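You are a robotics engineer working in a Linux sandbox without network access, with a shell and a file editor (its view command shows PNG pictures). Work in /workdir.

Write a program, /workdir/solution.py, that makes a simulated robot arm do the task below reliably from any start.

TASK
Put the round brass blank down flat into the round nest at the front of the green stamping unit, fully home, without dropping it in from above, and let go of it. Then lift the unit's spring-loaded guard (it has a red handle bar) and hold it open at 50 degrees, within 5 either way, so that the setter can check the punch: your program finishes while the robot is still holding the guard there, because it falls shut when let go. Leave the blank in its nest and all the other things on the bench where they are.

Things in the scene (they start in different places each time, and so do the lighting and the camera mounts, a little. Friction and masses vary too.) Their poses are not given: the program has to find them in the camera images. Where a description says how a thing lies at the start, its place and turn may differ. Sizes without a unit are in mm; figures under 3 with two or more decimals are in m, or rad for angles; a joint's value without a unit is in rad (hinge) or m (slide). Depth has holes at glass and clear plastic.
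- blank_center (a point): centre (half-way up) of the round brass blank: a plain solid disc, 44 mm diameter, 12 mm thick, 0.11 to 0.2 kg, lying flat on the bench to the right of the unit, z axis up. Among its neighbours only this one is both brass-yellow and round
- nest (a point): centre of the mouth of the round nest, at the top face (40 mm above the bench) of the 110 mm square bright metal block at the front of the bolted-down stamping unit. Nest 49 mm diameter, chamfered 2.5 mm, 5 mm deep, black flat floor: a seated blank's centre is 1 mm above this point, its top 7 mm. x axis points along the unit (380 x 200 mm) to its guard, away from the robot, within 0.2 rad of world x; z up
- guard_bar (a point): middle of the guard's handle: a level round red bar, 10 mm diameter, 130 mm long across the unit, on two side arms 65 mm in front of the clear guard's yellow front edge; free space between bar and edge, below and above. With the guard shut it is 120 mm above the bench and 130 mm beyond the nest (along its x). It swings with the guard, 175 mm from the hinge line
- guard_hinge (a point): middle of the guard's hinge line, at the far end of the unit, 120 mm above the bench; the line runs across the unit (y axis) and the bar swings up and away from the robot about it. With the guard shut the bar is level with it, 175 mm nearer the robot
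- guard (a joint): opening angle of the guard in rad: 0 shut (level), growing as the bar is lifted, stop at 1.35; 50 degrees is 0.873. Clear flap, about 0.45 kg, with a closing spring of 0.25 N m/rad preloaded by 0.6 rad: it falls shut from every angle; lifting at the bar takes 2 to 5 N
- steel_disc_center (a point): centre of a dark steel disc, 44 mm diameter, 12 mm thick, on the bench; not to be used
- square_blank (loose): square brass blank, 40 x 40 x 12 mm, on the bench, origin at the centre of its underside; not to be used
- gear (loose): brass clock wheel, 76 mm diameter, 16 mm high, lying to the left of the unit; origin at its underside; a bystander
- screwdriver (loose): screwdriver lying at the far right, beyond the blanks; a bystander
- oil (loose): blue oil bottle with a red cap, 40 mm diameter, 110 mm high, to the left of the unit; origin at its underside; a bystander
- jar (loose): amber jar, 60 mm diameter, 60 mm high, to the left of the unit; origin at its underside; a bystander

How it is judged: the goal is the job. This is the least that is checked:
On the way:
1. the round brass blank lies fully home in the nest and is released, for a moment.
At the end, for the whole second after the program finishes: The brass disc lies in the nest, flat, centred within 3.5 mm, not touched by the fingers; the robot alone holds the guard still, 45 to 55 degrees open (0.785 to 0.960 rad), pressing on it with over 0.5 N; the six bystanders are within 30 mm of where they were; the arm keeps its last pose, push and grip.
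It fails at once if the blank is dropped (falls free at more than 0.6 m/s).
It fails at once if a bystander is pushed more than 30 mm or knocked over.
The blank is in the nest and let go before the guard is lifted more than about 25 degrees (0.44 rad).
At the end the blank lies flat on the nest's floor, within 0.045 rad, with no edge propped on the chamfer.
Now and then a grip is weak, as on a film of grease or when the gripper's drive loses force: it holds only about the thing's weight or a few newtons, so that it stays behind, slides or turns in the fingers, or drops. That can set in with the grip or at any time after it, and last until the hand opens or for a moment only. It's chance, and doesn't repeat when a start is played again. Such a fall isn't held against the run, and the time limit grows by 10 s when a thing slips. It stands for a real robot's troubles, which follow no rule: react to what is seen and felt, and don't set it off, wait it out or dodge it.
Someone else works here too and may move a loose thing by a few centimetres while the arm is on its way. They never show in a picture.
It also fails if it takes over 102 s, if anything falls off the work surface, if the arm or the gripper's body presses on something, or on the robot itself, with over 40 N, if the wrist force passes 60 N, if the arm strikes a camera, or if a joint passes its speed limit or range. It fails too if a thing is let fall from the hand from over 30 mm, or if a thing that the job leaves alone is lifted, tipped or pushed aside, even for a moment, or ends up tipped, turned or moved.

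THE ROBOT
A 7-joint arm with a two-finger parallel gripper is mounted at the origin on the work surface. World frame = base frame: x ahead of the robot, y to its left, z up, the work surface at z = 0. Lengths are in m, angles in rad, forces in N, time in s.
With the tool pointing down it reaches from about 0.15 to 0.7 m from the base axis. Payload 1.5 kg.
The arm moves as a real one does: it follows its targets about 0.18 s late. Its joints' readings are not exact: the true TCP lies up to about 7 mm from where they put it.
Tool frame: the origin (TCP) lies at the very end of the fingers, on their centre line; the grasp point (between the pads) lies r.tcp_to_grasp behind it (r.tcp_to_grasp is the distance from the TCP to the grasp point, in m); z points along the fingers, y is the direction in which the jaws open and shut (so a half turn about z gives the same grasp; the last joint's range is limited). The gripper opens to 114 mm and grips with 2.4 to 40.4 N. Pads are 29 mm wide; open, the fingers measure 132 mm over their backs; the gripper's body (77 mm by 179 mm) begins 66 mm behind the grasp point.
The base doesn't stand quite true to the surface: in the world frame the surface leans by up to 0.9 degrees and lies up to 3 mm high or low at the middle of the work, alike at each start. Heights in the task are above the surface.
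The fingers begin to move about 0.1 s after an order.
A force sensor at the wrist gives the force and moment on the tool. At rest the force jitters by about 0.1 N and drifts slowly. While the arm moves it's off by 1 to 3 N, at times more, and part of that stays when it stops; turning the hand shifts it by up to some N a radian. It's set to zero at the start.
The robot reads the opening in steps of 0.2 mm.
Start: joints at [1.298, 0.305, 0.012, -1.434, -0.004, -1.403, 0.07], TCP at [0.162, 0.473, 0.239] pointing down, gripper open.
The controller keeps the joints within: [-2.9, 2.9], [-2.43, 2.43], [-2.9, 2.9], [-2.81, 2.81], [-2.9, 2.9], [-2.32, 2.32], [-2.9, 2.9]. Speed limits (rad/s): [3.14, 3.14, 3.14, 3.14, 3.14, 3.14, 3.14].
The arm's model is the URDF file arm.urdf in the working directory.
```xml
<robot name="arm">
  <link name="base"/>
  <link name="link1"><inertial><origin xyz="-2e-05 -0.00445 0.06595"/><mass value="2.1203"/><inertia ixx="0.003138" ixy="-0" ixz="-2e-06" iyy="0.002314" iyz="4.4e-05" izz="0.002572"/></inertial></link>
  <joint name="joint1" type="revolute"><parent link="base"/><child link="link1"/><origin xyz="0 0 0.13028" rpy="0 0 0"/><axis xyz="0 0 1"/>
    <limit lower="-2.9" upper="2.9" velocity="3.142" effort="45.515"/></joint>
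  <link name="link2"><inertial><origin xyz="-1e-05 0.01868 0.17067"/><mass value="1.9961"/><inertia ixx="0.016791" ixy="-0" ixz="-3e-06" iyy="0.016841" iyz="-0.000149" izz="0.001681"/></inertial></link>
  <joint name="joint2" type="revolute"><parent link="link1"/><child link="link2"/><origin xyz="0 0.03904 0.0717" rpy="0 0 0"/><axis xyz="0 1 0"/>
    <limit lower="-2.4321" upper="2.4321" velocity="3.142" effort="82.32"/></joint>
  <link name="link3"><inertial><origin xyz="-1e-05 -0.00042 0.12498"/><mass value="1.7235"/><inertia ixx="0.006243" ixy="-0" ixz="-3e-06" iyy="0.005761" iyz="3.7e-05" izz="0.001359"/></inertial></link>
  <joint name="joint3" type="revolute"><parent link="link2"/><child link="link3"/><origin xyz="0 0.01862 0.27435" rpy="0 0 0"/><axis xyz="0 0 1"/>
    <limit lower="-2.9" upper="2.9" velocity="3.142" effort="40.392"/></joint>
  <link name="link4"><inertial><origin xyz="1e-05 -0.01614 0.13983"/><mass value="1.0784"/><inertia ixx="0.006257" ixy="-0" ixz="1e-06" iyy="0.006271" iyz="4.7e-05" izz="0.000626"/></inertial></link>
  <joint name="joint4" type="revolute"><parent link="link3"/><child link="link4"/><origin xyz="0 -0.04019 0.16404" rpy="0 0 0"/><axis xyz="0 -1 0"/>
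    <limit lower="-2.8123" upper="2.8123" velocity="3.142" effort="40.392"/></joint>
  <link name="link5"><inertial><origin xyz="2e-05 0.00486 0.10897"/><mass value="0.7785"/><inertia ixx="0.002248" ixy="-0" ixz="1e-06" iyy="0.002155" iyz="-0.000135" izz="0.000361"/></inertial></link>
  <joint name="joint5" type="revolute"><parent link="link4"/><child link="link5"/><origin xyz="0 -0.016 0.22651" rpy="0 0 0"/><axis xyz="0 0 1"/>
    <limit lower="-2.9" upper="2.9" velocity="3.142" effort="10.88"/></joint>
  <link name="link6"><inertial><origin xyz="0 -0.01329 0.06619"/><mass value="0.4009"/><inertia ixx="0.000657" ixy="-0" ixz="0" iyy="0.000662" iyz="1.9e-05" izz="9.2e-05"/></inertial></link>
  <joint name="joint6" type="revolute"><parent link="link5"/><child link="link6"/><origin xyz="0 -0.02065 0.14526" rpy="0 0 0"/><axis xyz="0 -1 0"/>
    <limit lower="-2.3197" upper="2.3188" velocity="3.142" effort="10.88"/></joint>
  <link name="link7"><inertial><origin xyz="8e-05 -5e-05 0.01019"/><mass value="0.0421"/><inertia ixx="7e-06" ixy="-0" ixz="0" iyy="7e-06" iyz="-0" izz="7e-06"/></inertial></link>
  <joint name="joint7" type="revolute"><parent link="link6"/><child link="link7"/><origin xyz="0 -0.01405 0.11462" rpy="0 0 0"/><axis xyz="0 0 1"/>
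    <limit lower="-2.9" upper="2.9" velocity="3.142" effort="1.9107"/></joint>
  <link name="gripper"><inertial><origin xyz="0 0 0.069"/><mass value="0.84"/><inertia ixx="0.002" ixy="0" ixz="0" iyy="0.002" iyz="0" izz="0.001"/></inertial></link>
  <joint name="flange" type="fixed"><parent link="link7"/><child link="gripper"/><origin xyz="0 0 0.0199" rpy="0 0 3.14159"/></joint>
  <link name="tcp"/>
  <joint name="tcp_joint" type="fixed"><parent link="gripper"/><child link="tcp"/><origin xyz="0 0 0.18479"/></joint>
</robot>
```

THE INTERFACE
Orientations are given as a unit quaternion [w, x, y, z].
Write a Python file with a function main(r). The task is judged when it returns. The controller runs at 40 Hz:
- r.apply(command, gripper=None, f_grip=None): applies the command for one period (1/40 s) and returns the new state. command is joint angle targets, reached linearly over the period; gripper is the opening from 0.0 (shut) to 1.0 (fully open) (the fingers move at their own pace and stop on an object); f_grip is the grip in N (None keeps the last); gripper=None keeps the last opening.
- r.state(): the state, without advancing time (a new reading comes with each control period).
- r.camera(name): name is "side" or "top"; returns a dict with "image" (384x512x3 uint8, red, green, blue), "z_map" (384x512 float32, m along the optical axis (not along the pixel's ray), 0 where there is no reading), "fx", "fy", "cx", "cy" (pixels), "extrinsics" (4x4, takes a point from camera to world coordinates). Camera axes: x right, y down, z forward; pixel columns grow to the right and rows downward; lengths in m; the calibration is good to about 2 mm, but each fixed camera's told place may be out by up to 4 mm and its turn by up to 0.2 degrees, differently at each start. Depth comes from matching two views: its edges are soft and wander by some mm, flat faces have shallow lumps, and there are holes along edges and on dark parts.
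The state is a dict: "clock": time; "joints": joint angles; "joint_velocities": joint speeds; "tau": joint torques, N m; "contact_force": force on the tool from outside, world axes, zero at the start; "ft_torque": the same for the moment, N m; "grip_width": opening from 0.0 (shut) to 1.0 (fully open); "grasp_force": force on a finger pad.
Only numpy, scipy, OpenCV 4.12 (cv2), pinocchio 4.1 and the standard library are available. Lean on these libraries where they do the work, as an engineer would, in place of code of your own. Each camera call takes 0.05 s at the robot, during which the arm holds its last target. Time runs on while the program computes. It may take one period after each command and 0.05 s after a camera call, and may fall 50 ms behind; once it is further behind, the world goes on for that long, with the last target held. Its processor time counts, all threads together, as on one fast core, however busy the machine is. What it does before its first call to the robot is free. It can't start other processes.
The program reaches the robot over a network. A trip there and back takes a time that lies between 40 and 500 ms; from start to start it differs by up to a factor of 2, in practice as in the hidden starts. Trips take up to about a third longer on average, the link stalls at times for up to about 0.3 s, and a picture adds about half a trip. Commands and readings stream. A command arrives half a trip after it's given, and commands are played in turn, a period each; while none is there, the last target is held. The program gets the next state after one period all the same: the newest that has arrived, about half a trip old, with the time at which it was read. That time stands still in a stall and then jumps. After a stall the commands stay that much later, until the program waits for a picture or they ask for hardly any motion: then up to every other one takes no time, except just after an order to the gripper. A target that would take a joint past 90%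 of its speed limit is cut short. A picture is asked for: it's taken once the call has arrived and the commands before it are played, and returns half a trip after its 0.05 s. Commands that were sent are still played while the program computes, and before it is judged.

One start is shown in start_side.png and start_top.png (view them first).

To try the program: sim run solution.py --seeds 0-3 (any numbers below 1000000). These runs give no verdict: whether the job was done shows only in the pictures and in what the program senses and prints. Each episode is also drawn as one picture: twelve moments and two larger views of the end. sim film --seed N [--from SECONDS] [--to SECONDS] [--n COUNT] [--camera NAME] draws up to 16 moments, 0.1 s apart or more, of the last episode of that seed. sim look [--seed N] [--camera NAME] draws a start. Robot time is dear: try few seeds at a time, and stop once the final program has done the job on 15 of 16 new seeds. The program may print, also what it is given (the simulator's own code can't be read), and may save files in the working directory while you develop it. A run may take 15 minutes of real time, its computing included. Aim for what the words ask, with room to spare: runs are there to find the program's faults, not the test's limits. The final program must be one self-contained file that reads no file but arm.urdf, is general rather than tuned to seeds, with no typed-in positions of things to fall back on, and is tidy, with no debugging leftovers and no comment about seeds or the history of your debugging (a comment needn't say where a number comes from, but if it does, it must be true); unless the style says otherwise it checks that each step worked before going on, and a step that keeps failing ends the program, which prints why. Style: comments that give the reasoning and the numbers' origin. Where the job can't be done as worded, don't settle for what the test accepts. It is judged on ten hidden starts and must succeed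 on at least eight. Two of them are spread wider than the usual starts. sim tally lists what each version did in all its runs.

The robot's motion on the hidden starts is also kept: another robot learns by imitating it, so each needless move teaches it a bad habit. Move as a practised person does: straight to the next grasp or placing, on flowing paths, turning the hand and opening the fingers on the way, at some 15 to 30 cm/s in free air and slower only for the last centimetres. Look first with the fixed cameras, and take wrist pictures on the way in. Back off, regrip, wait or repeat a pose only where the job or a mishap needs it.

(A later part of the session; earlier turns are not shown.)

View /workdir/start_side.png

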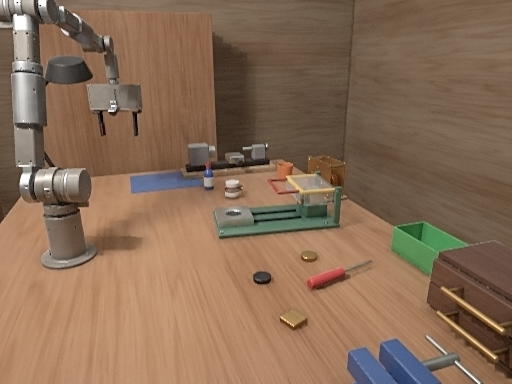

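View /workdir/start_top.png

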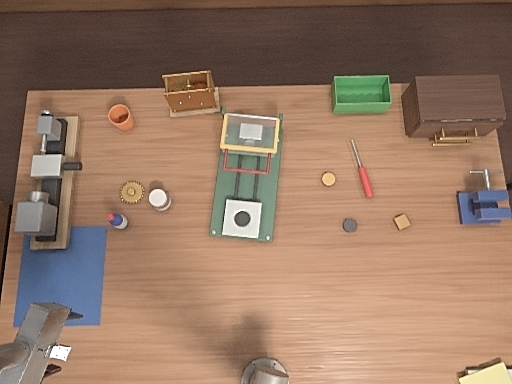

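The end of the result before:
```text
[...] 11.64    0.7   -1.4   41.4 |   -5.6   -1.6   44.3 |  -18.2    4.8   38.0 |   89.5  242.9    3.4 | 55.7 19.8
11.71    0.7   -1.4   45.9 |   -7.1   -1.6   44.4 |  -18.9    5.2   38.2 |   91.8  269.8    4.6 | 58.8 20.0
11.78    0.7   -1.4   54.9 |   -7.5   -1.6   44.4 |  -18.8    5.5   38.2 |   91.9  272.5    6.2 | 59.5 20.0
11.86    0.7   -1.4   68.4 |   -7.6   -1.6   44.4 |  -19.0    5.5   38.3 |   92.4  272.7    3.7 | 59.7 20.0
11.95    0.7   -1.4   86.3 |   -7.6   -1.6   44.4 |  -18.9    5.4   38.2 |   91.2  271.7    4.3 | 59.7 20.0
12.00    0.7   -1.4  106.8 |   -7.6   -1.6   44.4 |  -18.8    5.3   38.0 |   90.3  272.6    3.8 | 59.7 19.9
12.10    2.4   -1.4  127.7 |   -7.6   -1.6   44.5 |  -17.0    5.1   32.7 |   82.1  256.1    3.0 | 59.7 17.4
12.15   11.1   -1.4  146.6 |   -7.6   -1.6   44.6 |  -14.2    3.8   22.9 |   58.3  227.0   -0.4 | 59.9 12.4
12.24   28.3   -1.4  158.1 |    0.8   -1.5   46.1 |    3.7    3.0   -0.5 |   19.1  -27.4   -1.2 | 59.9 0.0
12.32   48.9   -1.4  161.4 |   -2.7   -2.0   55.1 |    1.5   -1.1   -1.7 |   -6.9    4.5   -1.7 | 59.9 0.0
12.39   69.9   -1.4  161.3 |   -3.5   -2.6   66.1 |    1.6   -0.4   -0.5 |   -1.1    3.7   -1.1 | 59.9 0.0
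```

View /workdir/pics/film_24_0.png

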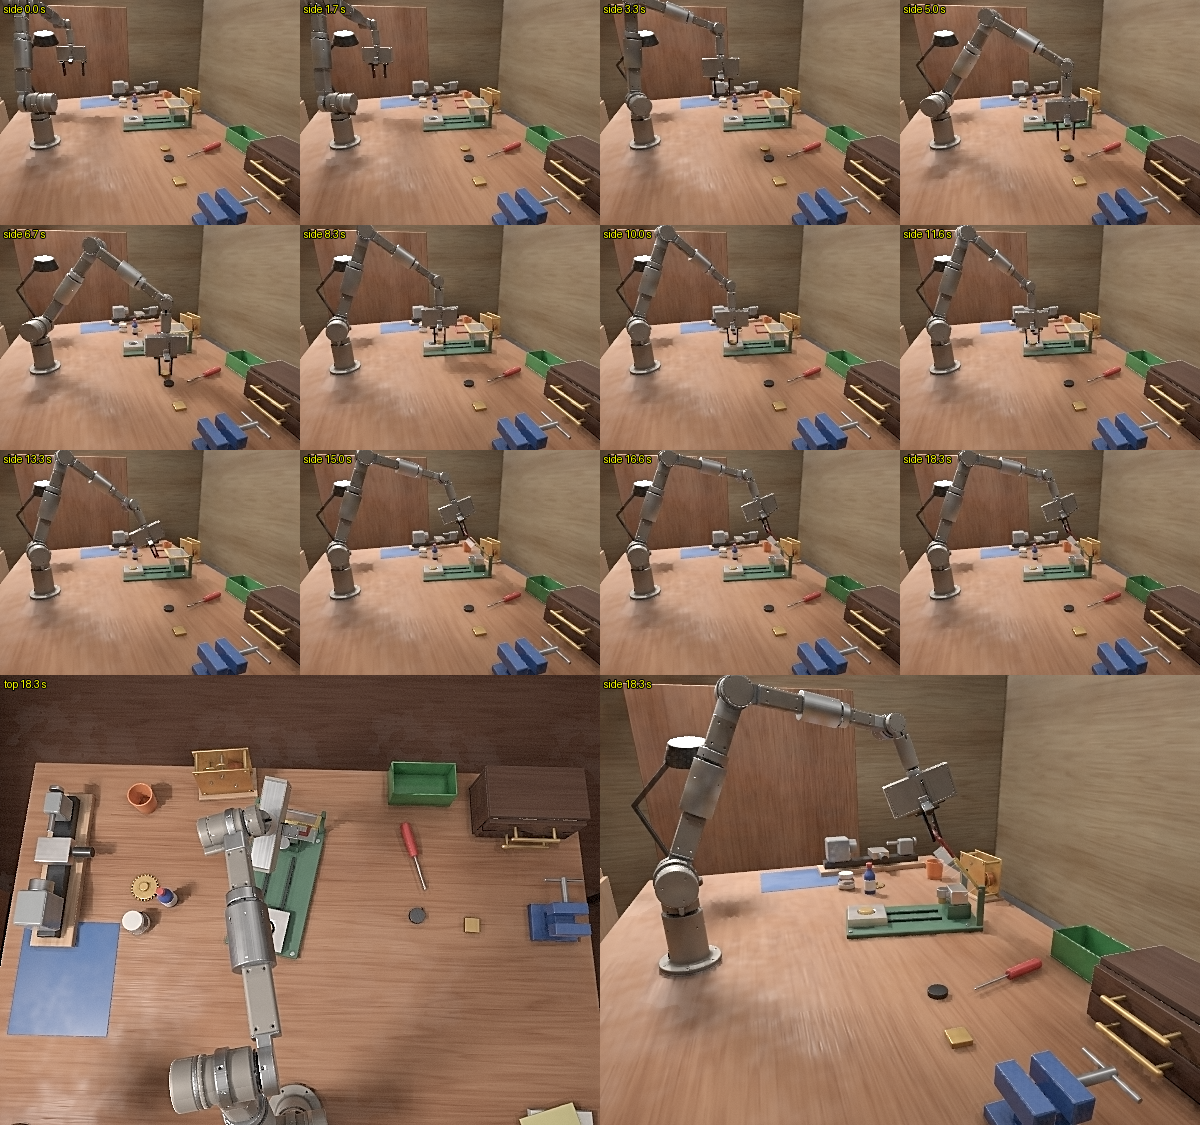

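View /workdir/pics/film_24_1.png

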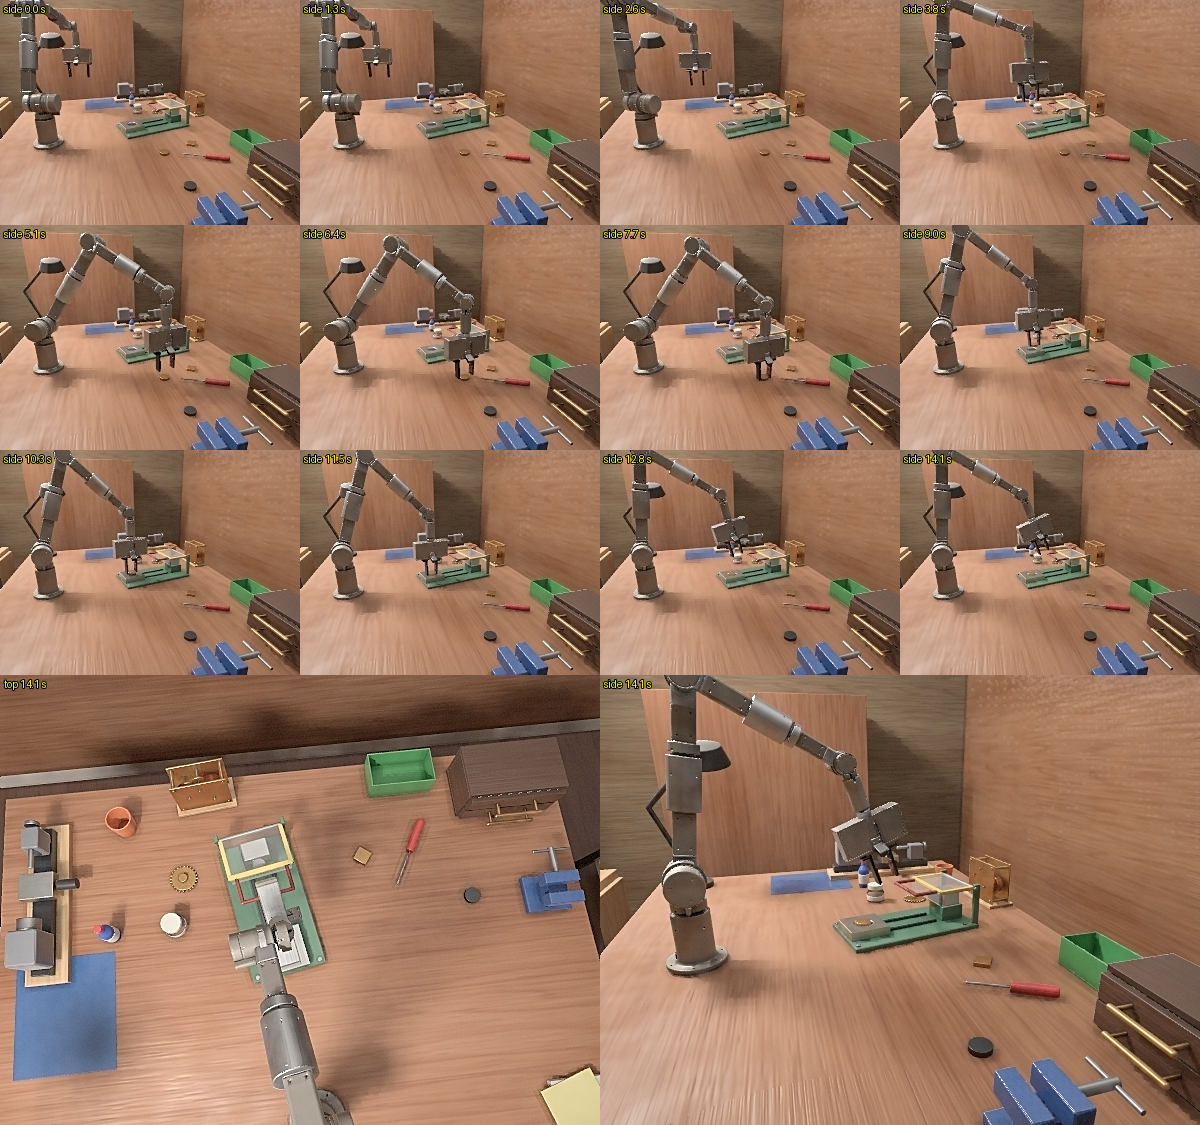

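```bash
cd /workdir; cat > dev/h.py <<'E'
import sys,pickle,glob;sys.path.insert(0,'.');from solution import *
import solution as S
np.set_printoptions(precision=1,suppress=True,linewidth=200,sign=' ')
items=[]
for f in sorted(glob.glob('data/r_*.pkl')):
    d=pickle.load(open(f,'rb'));pl=View(d['pics'][1][1]).plane
    for n,c,s,i in d['pics'][2:4]:
        if n=='side':items.append((f,View(c,pl),s,Pose(*d['base'])))
class R:
    def state(s):return items[0][2]
a=Arm(R());acc=[];acc2=[]
for f,v,s,b in items:
    a.base=b;h=a.kinematics(s['joints']);w=s['grip_width']*.114;e=hand_error(v,h,w);h=Pose(h.pos+e,h.rot);eye=to_local(h,v.eye)
    # per-edge best offsets (tool frame, mm)
    def best(E,ax):
        g=np.arange(-.006,.0061,.0002);sc=v.contrast(to_bench(h,E[None]+g[:,None,None,None]*ax));return g[sc.argmax()]*1e3
    x0=HOUSING[0,0];y=HOUSING[1,1];z0,z1=HOUSING[:,2]
    o=[best(edge([x0,-y,z0],[x0,y,z0])[None],Z),best(edge([x0,-y,z1],[x0,y,z1])[None],Z),best(edge([x0,-y,z0],[x0,-y,z1])[None],Y),best(edge([x0,y,z0],[x0,y,z1])[None],Y),best(edge([-x0,-y,z0],[-x0,y,z0])[None],Z),best(edge([-x0,-y,z0],[-x0,-y,z1])[None],Y)]
    P=PAD_HALF;p=[best(edge([P,yy,-.05],[P,yy,-.012])[None],Y) for yy in(-w/2-.009,w/2)]+[best(edge([-P,yy,-.05],[-P,yy,-.012])[None],Y) for yy in(-w/2,w/2+.009)]
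    t=[best(edge([-P,yy,0],[-P,yy+.009,0])[None],Z) for yy in(-w/2-.009,w/2)]+[best(edge([-P,yy,0],[P,yy,0])[None],Z) for yy in(-w/2-.009,w/2)]
    print(f,e*1e3,np.array(o),np.array(p),np.array(t));acc2.append(o+p+t)
    Yg,Zg=np.meshgrid(np.arange(-.06,.06,.00025),np.arange(-.11,.02,.00025))
    im=v.colour(v.project(to_bench(h,np.dstack([0*Yg-P,Yg,Zg]))));im=(255*np.clip(im/255,0,1)**.6).astype('u1')[...,::-1].copy()
    for k in range(0,520,40):im[k,::5]=(0,255,0) if k!=440 else(0,0,255)
    for k in range(0,480,40):im[::5,k]=(0,255,0) if k!=240 else(0,0,255)
    acc.append(im)
print(np.median(acc2,0),np.std(acc2,0))
cv2.imwrite('pics/a.png',np.hstack(acc[:4]))
E
python3 dev/h.py
```

View /workdir/pics/a.png

```text
data/r_03195.pkl [ 1.5  2.6  1.3] [-0.   3.4 -1.6  0.4 -6.   2. ] [ 2.8  6.  -1.8 -0.4] [ 0.8  0.4  0.4 -0. ]
data/r_03195.pkl [-2.1  1.8  2.5] [ 1.2 -6.  -3.   4.4 -0.8 -6. ] [-0.2  2.4 -1.2  0.4] [ 0.4  3.  -3.8 -6. ]
data/r_22614.pkl [ 1.3  2.3 -2. ] [ 0.4  6.  -0.4  1.2  0.2 -1.2] [-0.8  2.  -1.6 -0.2] [-0.4 -0.   0.2 -1. ]
data/r_22614.pkl [-0.6  1.1 -0.3] [ 1.6  3.6 -1.6 -0.6 -2.6 -2. ] [-0.6  1.4 -2.2  0.2] [ 1.4  2.2  0.6 -6. ]
[ 0.8  3.5 -1.6  0.8 -1.7 -1.6 -0.4  2.2 -1.7 -0.   0.6  1.3  0.3 -3.5] [ 0.6  4.6  0.9  1.9  2.4  2.8  1.5  1.8  0.4  0.3  0.7  1.2  1.8  2.8]
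```

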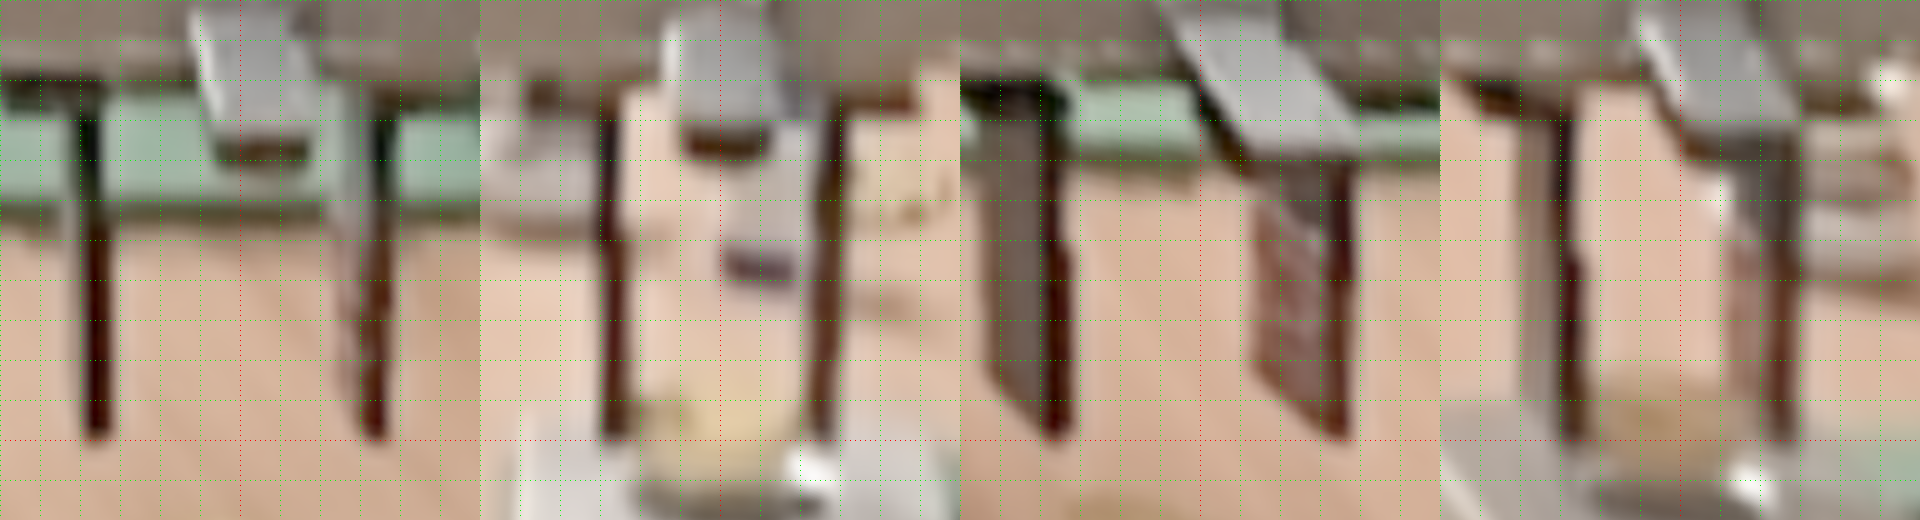

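```bash
cd /workdir; python3 - <<'E'
s=open('solution.py').read()
s=s.replace("[[-0.021, -0.088, -0.181], [0.021, 0.088, -0.098]]","[[-0.021, -0.089, -0.1835], [0.021, 0.089, -0.0985]]")
s=s.replace("\n\n# The nest swallows","\nFINGER = np.array([[-PAD_HALF, 0.0015, -0.050], [PAD_HALF, 0.009, -0.0025]])  # as seen, y from the opening\n\n# The nest swallows")
s=s.replace('''    for sign in (-1, 1):
        inner, outer = sign * opening / 2, sign * (opening / 2 + FINGER_THICK)
        finger = [[-PAD_HALF, min(inner, outer), -0.050], [PAD_HALF, max(inner, outer), 0.0]]
        edges = box_outline(finger, eye)
        outline.append(edges[edges[..., 2].max(axis=1) > -0.049])   # the finger goes on upwards
''','''    for sign in (-1, 1):
        edges = box_outline(np.sort((FINGER + opening / 2 * Y) * [1, sign, 1], axis=0), eye)
        outline.append(edges[edges[..., 2].max(axis=1) > FINGER[0, 2]])     # the finger goes on upwards
''')
s=s.replace('''        self.arm.wait(0.1)
        self.arm.jaws(BLANK_OPENING)
''','''        """Take the pressure off first, so that the fingertips don't drag on the block as they part."""
        self.arm.follow([[*self.arm.target.pos[:2], self.arm.hand.pos[2]]])
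        self.arm.jaws(BLANK_OPENING)
''')
s=s.replace('''        """The hand's pose with the bar 16 mm up the pads. It is the same turn at every angle: the
        round bar turns between the pads, and more and more of its load rests on the near one."""''','''        """The hand's pose for a guard angle. The hand keeps its tilt, so the round bar rolls on the
        near pad, which bears it, from 20 mm up the pad towards the tip."""''')
s=s.replace("bar_position(self.unit, angle) + 0.016 * rot[:, 2]","bar_position(self.unit, angle) + (0.020 - BAR_RADIUS * angle) * rot[:, 2]")
s=s.replace("BAR_GRIP = 20.0             # N; four times the largest lifting force","BAR_GRIP = 15.0             # N; three times the largest lifting force, yet the bar can turn")
s=s.replace('''arm.opening < 0.015)
''','''arm.opening < 0.015)
        if self.holds_bar():    # closing has drawn the hand onto the bar: the arc starts from there
            grasp = self.bar_grasp(0.0)
            arm.error = arm.error + grasp.rot[:, 1] * (grasp.rot[:, 1] @ (grasp.pos - arm.hand.pos))
''')
s=s.replace('''            return arm.hand.pos[2] > BLOCK_TOP + 0.03 and np.linalg.norm(arm.mean("contact_force", 3) - rest) > 20.0''','''            return arm.hand.pos[2] > BLOCK_TOP + 0.03 and np.linalg.norm(arm.mean("contact_force", 3)) > 20.0''').replace('''        here, rest = arm.target.pos, arm.mean("contact_force")
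        entry''','''        here = arm.target.pos
        entry''')
open('solution.py','w').write(s)
E
cat > dev/cal.py <<'E'
import sys;sys.path.insert(0,'/workdir/dev');sys.dont_write_bytecode=True
import rec,numpy as np
from rec import S
def probe(arm,d,dist,v=.008,thr=2.5):
    f0=arm.mean('contact_force');p=arm.target.pos
    hit=lambda:-(arm.mean('contact_force',2)-f0)@d>thr
    ok=arm.follow([p+d*dist],speed=v,until=hit) or arm.wait(.6,hit)
    return arm.hand.pos.copy() if ok else np.full(3,np.nan)
def go(R):
    j=S.Job(R);R.job=j;a=j.arm;j.survey();R.extra=E={}
    orig=a.jaws;done=[]
    def jaws(o,f=None):
        if o==0 and not done:
            done.append(1);p=a.target.pos;a.wait(.3);c=probe(a,-S.Z,.012);print('   bench z %.1f'%(c[2]*1e3));E['bench']=c
            a.follow([p]);a.wait(.7)
        orig(o,f)
    a.jaws=jaws
    home=j.carry(j.pick());j.seat(home);a.wait(.2);c=a.hand.pos;E['home']=home;E['seat']=c
    print('   seat z %.1f'%((c-home)[2]*1e3),'grasp force',a.states[-1]['grasp_force'],'F',a.mean('contact_force',2))
    mid=np.r_[home[:2],c[2]+.0008];a.follow([mid]);a.wait(.9);w=[]
    for d in(j.unit.rot[:,1],-j.unit.rot[:,1],j.unit.rot[:,0],-j.unit.rot[:,0]):
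        w.append((probe(a,d,.011,thr=2.)-home)@j.unit.rot);a.follow([mid]);a.wait(.8)
    w=np.array(w)*1e3;E['w']=w;print('   walls y',w[:2,1],'x',w[2:,0],'centre x %.1f y %.1f'%(w[2:,0].mean(),w[:2,1].mean()))
    a.follow([np.r_[home[:2],c[2]-.0005]]);a.wait(.6);j.release();j.reach_bar();j.grip_bar();j.blank_is_seated();print('   guard',np.degrees(j.open_guard()))
def main(r):rec.run(r,go)
E
sim run dev/cal.py --seeds 2-5
```

```text
seed 2: ran (31.17 s, 0.05 s of it while the program computed)
  peaks (forces smoothed over 0.04 s; joint_speed as a share of its limit): {'wrist_N': 12.4, 'joint_speed': 0.27}; upsets: ['blank was moved 19 mm at 3.7 s']
  printed:
      0.7 survey [ 543.2 -172.4    0. ] unit [451.5 129.4   0. ] -0.16 1
      4.7 measure_hand [4.2 5.1 2.2]
    the blank has moved: going after it
      5.9 measure_hand [3.5 4.6 1.2]
       bench z -0.9
     10.3 pick [ 0.  -0.   6.5] yaw -0.15 w 42.5 F 30.0
     12.8 measure_hand [2.5 3.9 2.8]
     14.0 seat [ 0.1 -0.   1.1]
       seat z 1.0 grasp force 30.00301703810692 F [-2.7 -0.1 10.7]
       walls y [2.5 0.8] x [ 2.8 -2.5] centre x 0.1 y 1.7
     27.6 blank_is_seated False [-0.4  4. ] F [-0.3 -0.4 -0.4] w 9.6
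     29.6 lift_guard F [-5.3 -0.5 -0.6] w 9.6 15.0
       guard 47.5
    rec 83336
seed 3: stopped at 5.55 s: the program stopped with an error, or used up its computing time (5.55 s, 0.07 s of it while the program computed)
  peaks (forces smoothed over 0.04 s; joint_speed as a share of its limit): {'wrist_N': 1.35, 'joint_speed': 0.37}; upsets: ['blank was moved 25 mm at 3.9 s']
  printed:
    Traceback (most recent call last):
      File "/workdir/dev/cal.py", line 25, in main
        def main(r):rec.run(r,go)
                    ~~~~~~~^^^^^^
      File "/workdir/dev/rec.py", line 34, in run
        try:main(R)
            ~~~~^^^
      File "/workdir/dev/cal.py", line 18, in go
        home=j.carry(j.pick());j.seat(home);a.wait(.2);c=a.hand.pos;E['home']=home;E['seat']=c
                     ~~~~~~^^
      File "/workdir/dev/rec.py", line 18, in g
        R.marks.append((name,len(R.log)));o=f(*a,**k)
                                            ~^^^^^^^^
      File "/workdir/solution.py", line 637, in pick
        raise Mishap("the blank is not where it was")
    solution.Mishap: the blank is not where it was
      1.0 survey [ 433.8 -301.6    0. ] unit [424.3  28.    0. ] 0.05 1
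      5.4 measure_hand [4.4 6.4 0.5]
    rec 72515
seed 4: ran (29.32 s, 0.07 s of it while the program computed)
  peaks (forces smoothed over 0.04 s; joint_speed as a share of its limit): {'wrist_N': 23.96, 'joint_speed': 0.36}
  printed:
      0.8 survey [ 362.7 -232.6    0. ] unit [456.1 101.2   0. ] -0.19 1
      4.8 measure_hand [ 0.7  3.2 -2.4]
       bench z 0.8
      9.0 pick [-0.1  0.   6.4] yaw -0.2 w 42.7 F 30.0
     11.6 measure_hand [-1.9  2.7 -1.6]
     13.0 seat [1.2 0.4 0.2]
       seat z 0.2 grasp force 30.000680722296238 F [-0.1  0.3  6.5]
       walls y [ 2. -1.] x [-0.3 -0.4] centre x -0.4 y 0.5
     25.6 blank_is_seated True [1.6 4.8] F [ 2.2 -0.9 -0.7] w 9.6
     27.8 lift_guard F [-5.3 -0.9 -1. ] w 9.6 15.0
       guard 48.5
    rec 83782
seed 5: stopped at 15.73 s: the program stopped with an error, or used up its computing time (15.73 s)
  peaks (forces smoothed over 0.04 s; joint_speed as a share of its limit): {'wrist_N': 11.43, 'joint_speed': 0.29}
  printed:
    Traceback (most recent call last):
      File "/workdir/dev/cal.py", line 25, in main
        def main(r):rec.run(r,go)
                    ~~~~~~~^^^^^^
      File "/workdir/dev/rec.py", line 34, in run
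        try:main(R)
            ~~~~^^^
      File "/workdir/dev/cal.py", line 18, in go
        home=j.carry(j.pick());j.seat(home);a.wait(.2);c=a.hand.pos;E['home']=home;E['seat']=c
                               ~~~~~~^^^^^^
      File "/workdir/dev/rec.py", line 18, in g
        R.marks.append((name,len(R.log)));o=f(*a,**k)
                                            ~^^^^^^^^
      File "/workdir/solution.py", line 699, in seat
        raise Mishap("the blank slipped out of the fingers")
    solution.Mishap: the blank slipped out of the fingers
      1.0 survey [ 590.6 -267.8    0. ] unit [456.4 168.8   0. ] -0.07 1
      5.5 measure_hand [ 0.1  5.6 -0.1]
       bench z 0.9
      9.7 pick [-0.  -0.   6.4] yaw -0.05 w 42.7 F 30.0
     12.7 measure_hand [-4.1  5.  -0. ]
    touched 2.8 mm too high: stepping aside
    rec 48532
seed 2 drawn, picture: /workdir/pics/film_28_2.png
seed 3 drawn, picture: /workdir/pics/film_28_3.png
seed 4 drawn, picture: /workdir/pics/film_28_4.png
seed 5 drawn, picture: /workdir/pics/film_28_5.png
4 run
```

```bash
cd /workdir; wc -l solution.py; python3 dev/tr.py 48532 12.7 16 3; echo;  python3 dev/tr.py 83336 13.5 25 6; cat > dev/d.py <<'E'
import sys,pickle;sys.path.insert(0,'.');from solution import *
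np.set_printoptions(precision=1,suppress=True,linewidth=200)
ims=[]
for k,idx,sz in eval(sys.argv[1]):
    d=pickle.load(open('data/r_%s.pkl'%k,'rb'));pl=View(d['pics'][1][1]).plane;u=Pose(*d['unit'])
    n,c,s,i=d['pics'][idx];v=View(c,pl if n=='side' else None)
    class R:
        def state(_):return s
    a=Arm(R());a.base=Pose(*d['base']);h=a.hand
    print(k,idx,n,[(p.mean(0)*1e3,len(p)) for p in brass_patches(v,u,n=='side')],h.pos*1e3)
    uv=v.project(h.pos-.02*Z if sz>0 else u.pos+.04*Z).astype(int);sz=abs(sz)
    ims.append(cv2.resize(v.image[uv[1]-sz:uv[1]+sz,uv[0]-sz:uv[0]+sz,::-1],(480,480),interpolation=cv2.INTER_CUBIC))
while len(ims)%4:ims.append(0*ims[0])
cv2.imwrite('pics/a.png',np.vstack([np.hstack(ims[i:i+4]) for i in range(0,len(ims),4)]))
E
python3 dev/d.py "[('72515',2,50),('83336',2,50),('48532',2,40),('48532',3,-24),('83336',4,-24),('83336',5,-24),('83782',3,-24),('83782',4,-24)]"
```

View /workdir/pics/a.png

```text
864 solution.py
12.75    0.4   -5.6   56.4 |    0.6   -6.0   56.9 |   -0.1   -0.1   -1.4 |   -2.0    3.0   -0.3 | 42.9 22.8 seat
12.82    0.7   -5.5   55.8 |    0.6   -6.2   56.7 |   -0.2   -0.2   -1.4 |   -2.7    3.5   -1.1 | 42.9 22.8
12.88    2.2   -5.2   53.4 |    0.6   -6.3   56.6 |   -0.3   -0.2   -1.4 |   -1.0    2.8    1.1 | 42.9 22.8
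12.96    3.9   -4.8   50.3 |    0.7   -6.5   56.5 |   -0.1   -0.4   -1.5 |   -4.0    3.2   -0.9 | 42.9 22.8
13.05    4.4   -4.7   48.2 |    0.8   -6.7   56.5 |   -0.2   -0.1   -1.5 |   -1.6    2.4   -0.7 | 42.9 22.8
13.12    4.5   -4.7   47.3 |    0.9   -6.9   56.5 |   -0.2   -0.0   -1.7 |   -4.6    3.1    1.3 | 42.9 22.8
13.19    4.5   -4.7   46.4 |    1.0   -6.9   56.1 |   -0.5   -0.1   -1.7 |   -3.2    2.3    1.3 | 42.9 22.8
13.25    4.5   -4.7   45.5 |    1.0   -6.5   54.9 |   -0.4    0.5   -1.5 |   -2.1    3.2   -1.2 | 42.9 22.8
13.29    4.5   -4.7   44.6 |    1.1   -6.3   53.7 |   -0.6    0.4   -1.7 |    0.7    2.9    0.2 | 42.9 22.8
13.43    4.5   -4.7   43.7 |    1.7   -6.1   49.4 |    0.1   -0.4   -1.4 |   -1.6    2.6   -0.8 | 42.9 22.8
13.50    4.5   -4.7   42.8 |    2.2   -5.9   47.8 |   -0.2   -0.3   -1.5 |   -1.6    4.0   -0.0 | 42.9 22.8
13.57    4.5   -4.7   41.9 |    2.9   -5.5   47.0 |   -0.7   -0.2   -0.8 |   -1.9    3.2    0.3 | 42.9 22.8
13.65    4.5   -4.7   41.0 |    3.8   -5.0   46.1 |   -0.2   -0.4   -1.4 |   -0.2    2.6   -0.1 | 42.9 22.8
13.72    4.5   -4.7   40.1 |    4.3   -4.8   45.4 |    0.1   -0.3   -0.8 |   -2.1    3.2    0.6 | 42.9 22.8
13.78    4.5   -4.7   39.5 |    4.5   -4.8   45.1 |   -0.1   -0.5   -0.5 |   -6.0    0.7    2.5 | 42.9 22.8
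13.88    4.5   -4.7   39.4 |    5.4   -4.7   44.4 |   -0.1   -0.9    0.3 |   -7.6    0.1    1.0 | 42.7 22.8
13.95    4.5   -4.7   39.5 |    5.6   -4.6   44.1 |    0.1   -0.5    3.0 |   -6.6    3.7   -0.1 | 42.7 22.8
14.03    4.5   -4.7   40.6 |    5.6   -4.4   43.4 |   -0.1   -0.4    2.6 |   -5.3    2.8    0.9 | 42.9 22.8
14.10    4.5   -4.7   42.0 |    5.6   -4.2   42.6 |   -0.7   -0.1    2.8 |   -5.0    8.9    0.7 | 42.9 22.8
14.17    4.5   -4.7   42.2 |    5.7   -4.0   41.9 |   -1.1   -0.4    2.9 |   -6.6   12.8   -0.3 | 42.9 22.8
14.23    4.5   -4.7   42.2 |    5.9   -3.9   41.3 |   -0.2   -0.3    2.7 |   -8.1   12.5    1.8 | 43.1 22.8
14.30    4.5   -4.7   42.2 |    5.9   -3.8   40.8 |   -0.1   -0.2    2.4 |   -3.1    5.9   -1.4 | 43.1 22.8
14.34    4.5   -4.7   42.2 |    5.9   -3.7   40.6 |   -0.1   -0.3    2.2 |   -0.9    3.5    0.6 | 43.1 22.8
14.47    4.5   -4.7   42.2 |    5.9   -3.7   40.5 |   -0.2   -0.2    2.2 |    0.8    3.2    0.2 | 43.1 22.8
14.53    4.5   -4.7   42.2 |    5.9   -3.8   40.5 |   -0.3   -0.2    2.3 |   -0.4    3.1    1.3 | 43.1 22.8
14.61    4.5   -4.7   42.2 |    5.8   -3.9   40.5 |    0.6   -0.0    1.6 |    0.7  -10.9    1.6 | 43.1 22.8
14.70    4.5   -4.7   42.2 |    4.4   -4.8   40.3 |   -0.0   -0.6   -0.9 |  -10.5   -4.1   -1.3 | 43.1 22.5
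14.77    4.5   -4.7   42.3 |    4.4   -4.8   40.2 |    0.0   -0.2    0.3 |   -7.9   -7.0    1.6 | 43.1 23.6
14.84    4.5   -4.7   43.5 |    4.2   -5.0   40.3 |    0.3   -0.7   -0.9 |   -7.7   -8.5   -0.1 | 43.1 22.5
14.93    4.5   -4.7   45.0 |    4.2   -5.1   40.2 |    0.6   -0.6   -0.5 |   -9.2  -13.3    1.5 | 43.1 23.0
14.98    4.4   -4.7   45.2 |    4.1   -5.1   40.3 |    1.0   -0.3   -1.3 |   -9.6  -15.6   -2.2 | 43.1 22.7
15.07    3.8   -5.5   45.2 |    4.1   -5.1   40.7 |    0.5   -0.2   -1.5 |   -7.2  -14.9    0.4 | 43.1 22.8
15.15    3.2   -6.1   45.2 |    4.1   -5.1   41.1 |    0.8   -0.2   -1.6 |   -6.0  -17.5    0.8 | 42.9 22.8
15.22    3.1   -6.2   45.2 |    4.0   -5.1   41.8 |    0.4   -0.4   -1.6 |   -2.5  -20.2   -0.6 | 42.9 22.8
15.26    3.1   -6.2   44.7 |    3.9   -5.1   42.2 |    0.5   -0.1   -1.7 |   -1.0  -23.9   -0.8 | 42.9 22.8
15.26    3.1   -6.2   43.8 |    3.9   -5.1   42.2 |    0.5   -0.1   -1.7 |   -1.0  -23.9   -0.8 | 42.9 22.8
15.45    3.1   -6.2   42.9 |    3.7   -5.4   44.3 |    1.7   -0.2   -1.4 |   -0.2  -33.4   -0.4 | 42.7 22.8
15.51    3.1   -6.2   42.0 |    3.7   -5.5   44.8 |    1.3   -0.2   -1.7 |    1.8  -30.1   -1.4 | 42.7 22.8
15.57    3.1   -6.2   41.1 |    5.8   -5.8   46.5 |    0.8    0.9    8.0 |   10.6  -27.6   -2.9 | 38.0 2.1

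13.59   -1.9   -4.2   39.3 |   -2.0   -4.3   44.3 |   -0.4   -0.4   -2.1 |   -1.7    1.7    0.3 | 42.5 30.0
13.72   -1.9   -4.2   37.5 |   -1.9   -4.3   42.7 |    0.1   -0.2   -1.8 |   -0.6    1.8    0.5 | 42.5 30.0
13.88   -1.9   -4.2   36.7 |   -1.9   -4.2   40.7 |   -0.1    0.2   -1.7 |   -0.6    2.0   -1.4 | 42.5 30.0
14.03   -1.9   -4.2   36.7 |   -1.7   -4.2   39.8 |   -1.4   -0.4    4.3 |   -4.7   20.7   -0.5 | 42.5 30.0
14.19   -1.9   -4.2   36.7 |   -1.3   -4.1   39.8 |   -2.6   -0.6   10.7 |   -8.9   53.9   -0.3 | 42.5 30.0
14.34   -1.9   -4.2   38.9 |   -1.0   -4.1   39.8 |   -2.7   -0.4   11.1 |  -12.8   60.1    2.0 | 42.5 30.0
14.49   -1.9   -4.2   40.6 |   -1.0   -4.0   39.7 |   -2.7   -0.6   11.4 |  -11.1   59.0    1.6 | 42.5 30.0
14.65   -1.9   -4.2   40.6 |   -1.0   -4.1   39.8 |   -2.6   -0.6   11.2 |  -11.8   60.3    0.9 | 42.5 30.0
14.80   -1.9   -4.2   40.6 |   -1.0   -4.1   39.8 |   -0.5    0.3    8.7 |    4.7   14.7   -0.4 | 42.5 30.0
14.93   -1.9   -4.2   40.6 |   -1.0   -4.1   39.8 |   -0.1    0.5    7.7 |    6.6    5.6   -0.0 | 42.5 30.0
15.07   -1.9   -4.2   40.6 |   -1.0   -4.1   39.8 |   -0.2    0.4    7.7 |    7.8    7.2    0.5 | 42.5 30.0
15.24   -1.9   -4.2   40.6 |   -1.0   -4.1   39.8 |   -0.2    0.4    7.7 |    8.3    5.3   -1.4 | 42.5 30.0
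15.40   -1.9   -4.2   40.6 |   -1.0   -4.1   39.8 |   -0.2    0.5    7.7 |    6.6    5.7   -1.0 | 42.5 30.0
15.53   -1.9   -3.3   40.6 |   -1.0   -4.1   39.8 |   -0.2    0.4    7.7 |    6.5    5.6   -0.6 | 42.5 30.0
15.68   -1.9   -2.1   40.6 |   -1.0   -4.1   39.8 |   -0.1    0.5    7.7 |    7.0    5.6   -0.2 | 42.5 30.0
15.83   -1.9   -0.9   40.6 |   -1.0   -4.1   39.8 |    0.1    0.1    6.6 |   -1.7    1.8   -0.0 | 42.5 30.0
15.98   -1.9    0.3   40.6 |   -1.0   -4.1   39.8 |    0.0    0.2    4.9 |    2.1    0.4   -0.6 | 42.5 30.0
16.15   -1.9    1.5   40.6 |   -1.1   -3.9   39.9 |    0.2   -0.9    1.0 |  -12.9   -8.3    0.5 | 42.5 30.0
16.29   -1.9    2.7   40.6 |   -1.9   -2.0   39.9 |    0.4   -0.2   -0.2 |   -5.5   -3.4   -1.3 | 42.5 30.0
16.43   -1.9    3.9   40.6 |   -2.5   -1.8   40.0 |    0.7   -1.3   -1.1 |  -26.6  -13.6   -2.2 | 42.5 30.0
16.59   -1.9    4.5   40.6 |   -2.4   -1.8   40.2 |    0.4   -1.8   -1.2 |  -33.7   -1.6   -0.6 | 42.5 30.0
16.73   -1.9   -2.3   40.6 |   -2.3   -1.7   40.3 |   -0.2   -3.0   -1.0 |  -57.6    4.9    0.5 | 42.5 30.0
16.79   -1.9   -4.2   40.6 |   -2.4   -1.7   40.3 |   -0.3   -4.1   -0.8 |  -79.5    9.2    1.5 | 42.5 30.0
17.04   -1.9   -4.2   40.6 |   -2.3   -1.6   40.3 |   -0.9   -5.8    0.1 | -116.3   20.8    1.4 | 42.5 30.0
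17.18   -1.9   -4.2   40.6 |   -2.0   -1.6   40.2 |   -2.1   -5.2   -0.1 |  -95.4   32.5    2.3 | 42.5 30.0
17.35   -1.9   -4.2   40.6 |   -1.1   -1.8   39.9 |   -1.8   -1.8    2.2 |  -44.0   30.6    2.5 | 42.5 30.0
17.50   -1.9   -4.2   40.6 |   -1.1   -1.8   39.9 |   -0.2   -1.8   -0.1 |  -35.0    5.5   -0.5 | 42.5 30.0
17.62   -1.9   -4.2   40.6 |   -1.3   -1.8   39.9 |    0.8   -1.8   -0.4 |  -36.2   -9.5   -2.3 | 42.5 30.0
17.79   -1.9   -4.8   40.6 |   -2.1   -1.8   40.0 |    0.3   -1.8   -1.5 |  -34.9   -8.3   -2.1 | 42.5 30.0
17.90   -1.9   -6.0   40.6 |   -2.4   -1.8   40.1 |    0.3   -1.4   -1.8 |  -27.8  -10.1   -2.5 | 42.5 30.0
18.07   -1.9   -7.2   40.6 |   -2.5   -1.9   40.3 |    0.4   -0.3   -1.6 |  -11.2   -5.1    0.1 | 42.5 30.0
18.24   -1.9   -8.4   40.6 |   -2.6   -3.1   40.4 |    0.5    0.5   -1.6 |   -0.8    1.5    2.0 | 42.5 30.0
18.38   -1.9   -6.3   40.6 |   -2.3   -5.2   40.5 |    0.4   -0.1   -1.7 |    0.3    0.3    0.1 | 42.5 30.0
18.53   -1.9   -4.2   40.6 |   -2.0   -7.0   40.6 |   -0.2    0.7   -2.2 |    7.8    5.9   -2.8 | 42.5 30.0
18.69   -1.9   -4.2   40.6 |   -1.1   -6.9   40.6 |    0.1    0.2   -1.6 |    1.0    1.9   -1.1 | 42.5 30.0
18.84   -1.9   -4.2   40.6 |   -2.1   -6.9   40.6 |    0.3    0.3   -2.0 |    0.0    3.2   -0.3 | 42.5 30.0
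18.97   -1.9   -4.2   40.6 |   -2.7   -6.5   40.7 |   -0.0    0.4   -2.0 |   -0.6    2.2   -0.1 | 42.5 30.0
19.15   -1.9   -4.2   40.6 |   -1.9   -5.4   41.3 |    0.1    0.0   -1.7 |   -0.7    2.5   -0.4 | 42.5 30.0
19.28   -1.9   -4.2   40.6 |   -1.6   -4.9   41.6 |   -0.1    0.1   -1.8 |   -0.1    0.6    0.9 | 42.5 30.0
19.43   -1.3   -4.2   40.6 |   -1.6   -4.7   41.3 |   -0.1    0.2   -2.1 |   -0.4    2.1   -0.2 | 42.5 30.0
19.57   -0.1   -4.2   40.6 |   -1.8   -4.4   40.9 |   -0.0    0.1   -2.1 |    0.6    3.4   -0.9 | 42.5 30.0
19.75    1.1   -4.2   40.6 |   -1.7   -4.3   40.6 |   -0.2    0.0   -1.7 |   -0.3    2.8   -0.0 | 42.5 30.0
19.89    2.3   -4.2   40.6 |   -1.1   -3.8   40.6 |   -0.5    0.1   -1.9 |    0.2    3.1   -0.3 | 42.5 30.0
20.02    3.5   -4.2   40.6 |   -0.3   -3.3   40.5 |   -0.1    0.1   -1.6 |    0.6    1.3   -1.2 | 42.5 30.0
20.18    4.7   -4.2   40.6 |    0.7   -3.8   40.5 |   -0.2    0.3   -1.8 |   -1.2    1.9    1.4 | 42.5 30.0
20.34    5.9   -4.2   40.6 |    0.8   -4.6   40.4 |   -1.0   -0.3   -1.6 |    0.7   22.7   -0.6 | 42.5 30.0
20.49    7.1   -4.2   40.6 |    0.9   -3.8   40.1 |   -2.4   -0.2   -1.0 |  -13.1   48.1   -0.7 | 42.5 30.0
20.65    2.8   -4.2   40.6 |    1.0   -3.9   40.1 |   -5.8   -0.4    1.9 |  -10.9  114.5    0.6 | 42.5 30.0
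20.80   -1.9   -4.2   40.6 |    1.0   -3.9   40.1 |   -7.9   -0.6    4.1 |  -11.7  153.0   -0.3 | 42.5 30.0
20.94   -1.9   -4.2   40.6 |    1.0   -3.9   40.1 |   -8.1   -0.8    4.0 |  -12.7  157.9   -0.3 | 42.5 30.0
21.09   -1.9   -4.2   40.6 |    0.9   -3.7   40.0 |   -4.2   -1.8    3.8 |  -43.7   77.3   -3.1 | 42.5 30.0
21.24   -1.9   -4.2   40.6 |    0.8   -3.7   39.9 |   -2.6   -0.8    1.7 |  -23.5   43.8   -0.1 | 42.5 30.0
21.37   -1.9   -4.2   40.6 |    0.7   -3.7   39.9 |   -0.7   -0.1   -0.7 |   -5.3   14.5   -0.4 | 42.5 30.0
21.54   -1.9   -4.2   40.6 |    0.0   -4.0   40.1 |   -0.0    0.0   -1.9 |   -0.4    2.0   -0.9 | 42.5 30.0
21.67   -2.1   -4.2   40.6 |   -0.7   -4.4   40.3 |   -0.3   -0.0   -1.4 |   -1.2    2.5   -0.0 | 42.5 30.0
21.83   -3.3   -4.2   40.6 |   -1.2   -4.5   40.5 |    0.3   -0.2   -1.8 |   -2.3    1.3   -0.4 | 42.5 30.0
22.00   -4.5   -4.2   40.6 |   -1.6   -4.4   40.6 |    0.4   -0.2   -1.7 |   -0.5    1.9   -1.0 | 42.5 30.0
22.14   -5.7   -4.2   40.6 |   -2.6   -4.3   40.6 |    0.0   -0.2   -1.3 |    1.3    1.6   -0.3 | 42.5 30.0
22.30   -6.9   -4.2   40.6 |   -4.0   -4.2   40.6 |    0.1    0.1   -1.7 |    0.5    0.5    1.9 | 42.5 30.0
22.44   -8.1   -4.2   40.6 |   -4.3   -4.0   40.6 |   -0.1   -0.3   -1.8 |   -0.0    0.3   -1.1 | 42.5 30.0
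22.59   -9.3   -4.2   40.6 |   -4.3   -3.8   40.8 |    1.3   -0.4   -2.0 |   -1.0  -22.7    0.0 | 42.5 30.0
22.72   -9.1   -4.2   40.6 |   -4.4   -3.8   41.1 |    2.7    0.1   -2.3 |    1.5  -56.3   -3.1 | 42.5 30.0
22.89   -2.5   -4.2   40.6 |   -4.5   -4.3   41.6 |    4.0    0.3   -1.7 |   13.4  -88.6   -2.2 | 42.5 30.0
23.05   -1.9   -4.2   40.6 |   -4.6   -4.4   41.7 |    6.3    0.6   -2.5 |   11.0 -134.0   -1.6 | 42.5 30.0
23.18   -1.9   -4.2   40.6 |   -4.6   -4.7   42.4 |    5.1    0.5   -1.9 |   11.2  -96.7   -3.0 | 42.5 30.0
23.34   -1.9   -4.2   40.6 |   -4.4   -4.9   42.2 |    2.5   -0.0   -0.9 |   -0.2  -45.1    0.9 | 42.5 30.0
23.49   -1.9   -4.2   40.6 |   -4.3   -4.4   41.0 |    1.5   -0.3   -1.2 |   -5.1  -31.1   -0.4 | 42.5 30.0
23.65   -1.9   -4.2   40.6 |   -4.3   -4.3   40.3 |    0.7    0.2   -1.5 |    2.4  -10.4   -1.0 | 42.5 30.0
23.80   -1.9   -4.2   40.5 |   -4.1   -4.4   40.1 |   -0.1   -0.1   -1.0 |   -1.4    2.6   -0.2 | 42.5 30.0
23.94   -1.9   -4.2   39.3 |   -3.1   -4.3   40.2 |   -0.1   -0.4   -1.6 |    1.4    0.8    0.1 | 42.5 30.0
24.09   -1.9   -4.2   39.3 |   -2.5   -4.3   40.3 |   -0.1    0.2   -1.5 |   -0.3    0.2    0.1 | 42.5 30.0
24.24   -1.9   -4.2   39.3 |   -2.1   -4.1   40.0 |   -0.0    0.2   -0.5 |    0.2    4.4   -0.9 | 42.5 30.0
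24.38   -1.9   -4.2   39.3 |   -2.1   -4.1   39.9 |   -0.3    0.2    1.0 |    2.7    2.4    0.8 | 42.5 30.0
24.54   -1.9   -4.2   39.3 |   -2.1   -4.2   39.9 |   -0.2    0.2    2.0 |    2.1    2.3    0.2 | 42.5 30.0
24.57   -1.9   -4.2   39.3 |   -2.1   -4.2   39.9 |   -0.2    0.1    2.1 |    0.6    1.8    0.3 | 42.5 30.0 release
24.68   -1.9   -4.2   39.8 |   -2.1   -4.1   39.9 |   -0.5   -0.0    2.7 |   -0.3    5.6    1.4 | 42.5 30.0
24.82   -1.9   -4.2   39.9 |   -2.1   -4.1   39.9 |   -1.2   -0.3    3.8 |   -6.0   16.3   -1.2 | 42.5 30.0
24.98   -1.9   -4.2   39.9 |   -1.7   -4.0   39.9 |   -0.9   -0.4    3.8 |   -6.5   13.1   -0.3 | 42.5 30.0
72515 2 side [(array([ 419.8, -280.6,   10.2], dtype=float32), 147)] [ 434.1 -301.6   50.7]
83336 2 side [(array([ 338. , -378. ,   11.9], dtype=float32), 140), (array([ 558.4, -182.1,    9.8], dtype=float32), 101)] [ 543.6 -172.4   50.9]
48532 2 side [(array([ 436.1, -316.4,   10.7], dtype=float32), 155), (array([ 592.5, -271.2,   11.3], dtype=float32), 122)] [ 590.8 -267.4   50.7]
48532 3 side [(array([ 434.6, -314.9,   10.5], dtype=float32), 167)] [456.5 162.8  57. ]
83336 4 side [(array([ 337.8, -377.4,   11.5], dtype=float32), 151)] [448.4 124.5  56. ]
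83336 5 side [(array([ 337.9, -378.4,   11.8], dtype=float32), 152)] [584.8 103.5 100.2]
83782 3 side [(array([ 492.8, -283.8,   11.1], dtype=float32), 169)] [455.6  97.7  59. ]
83782 4 side [(array([ 493.9, -283.5,   10.3], dtype=float32), 159)] [592.2  73.2 104.3]
```

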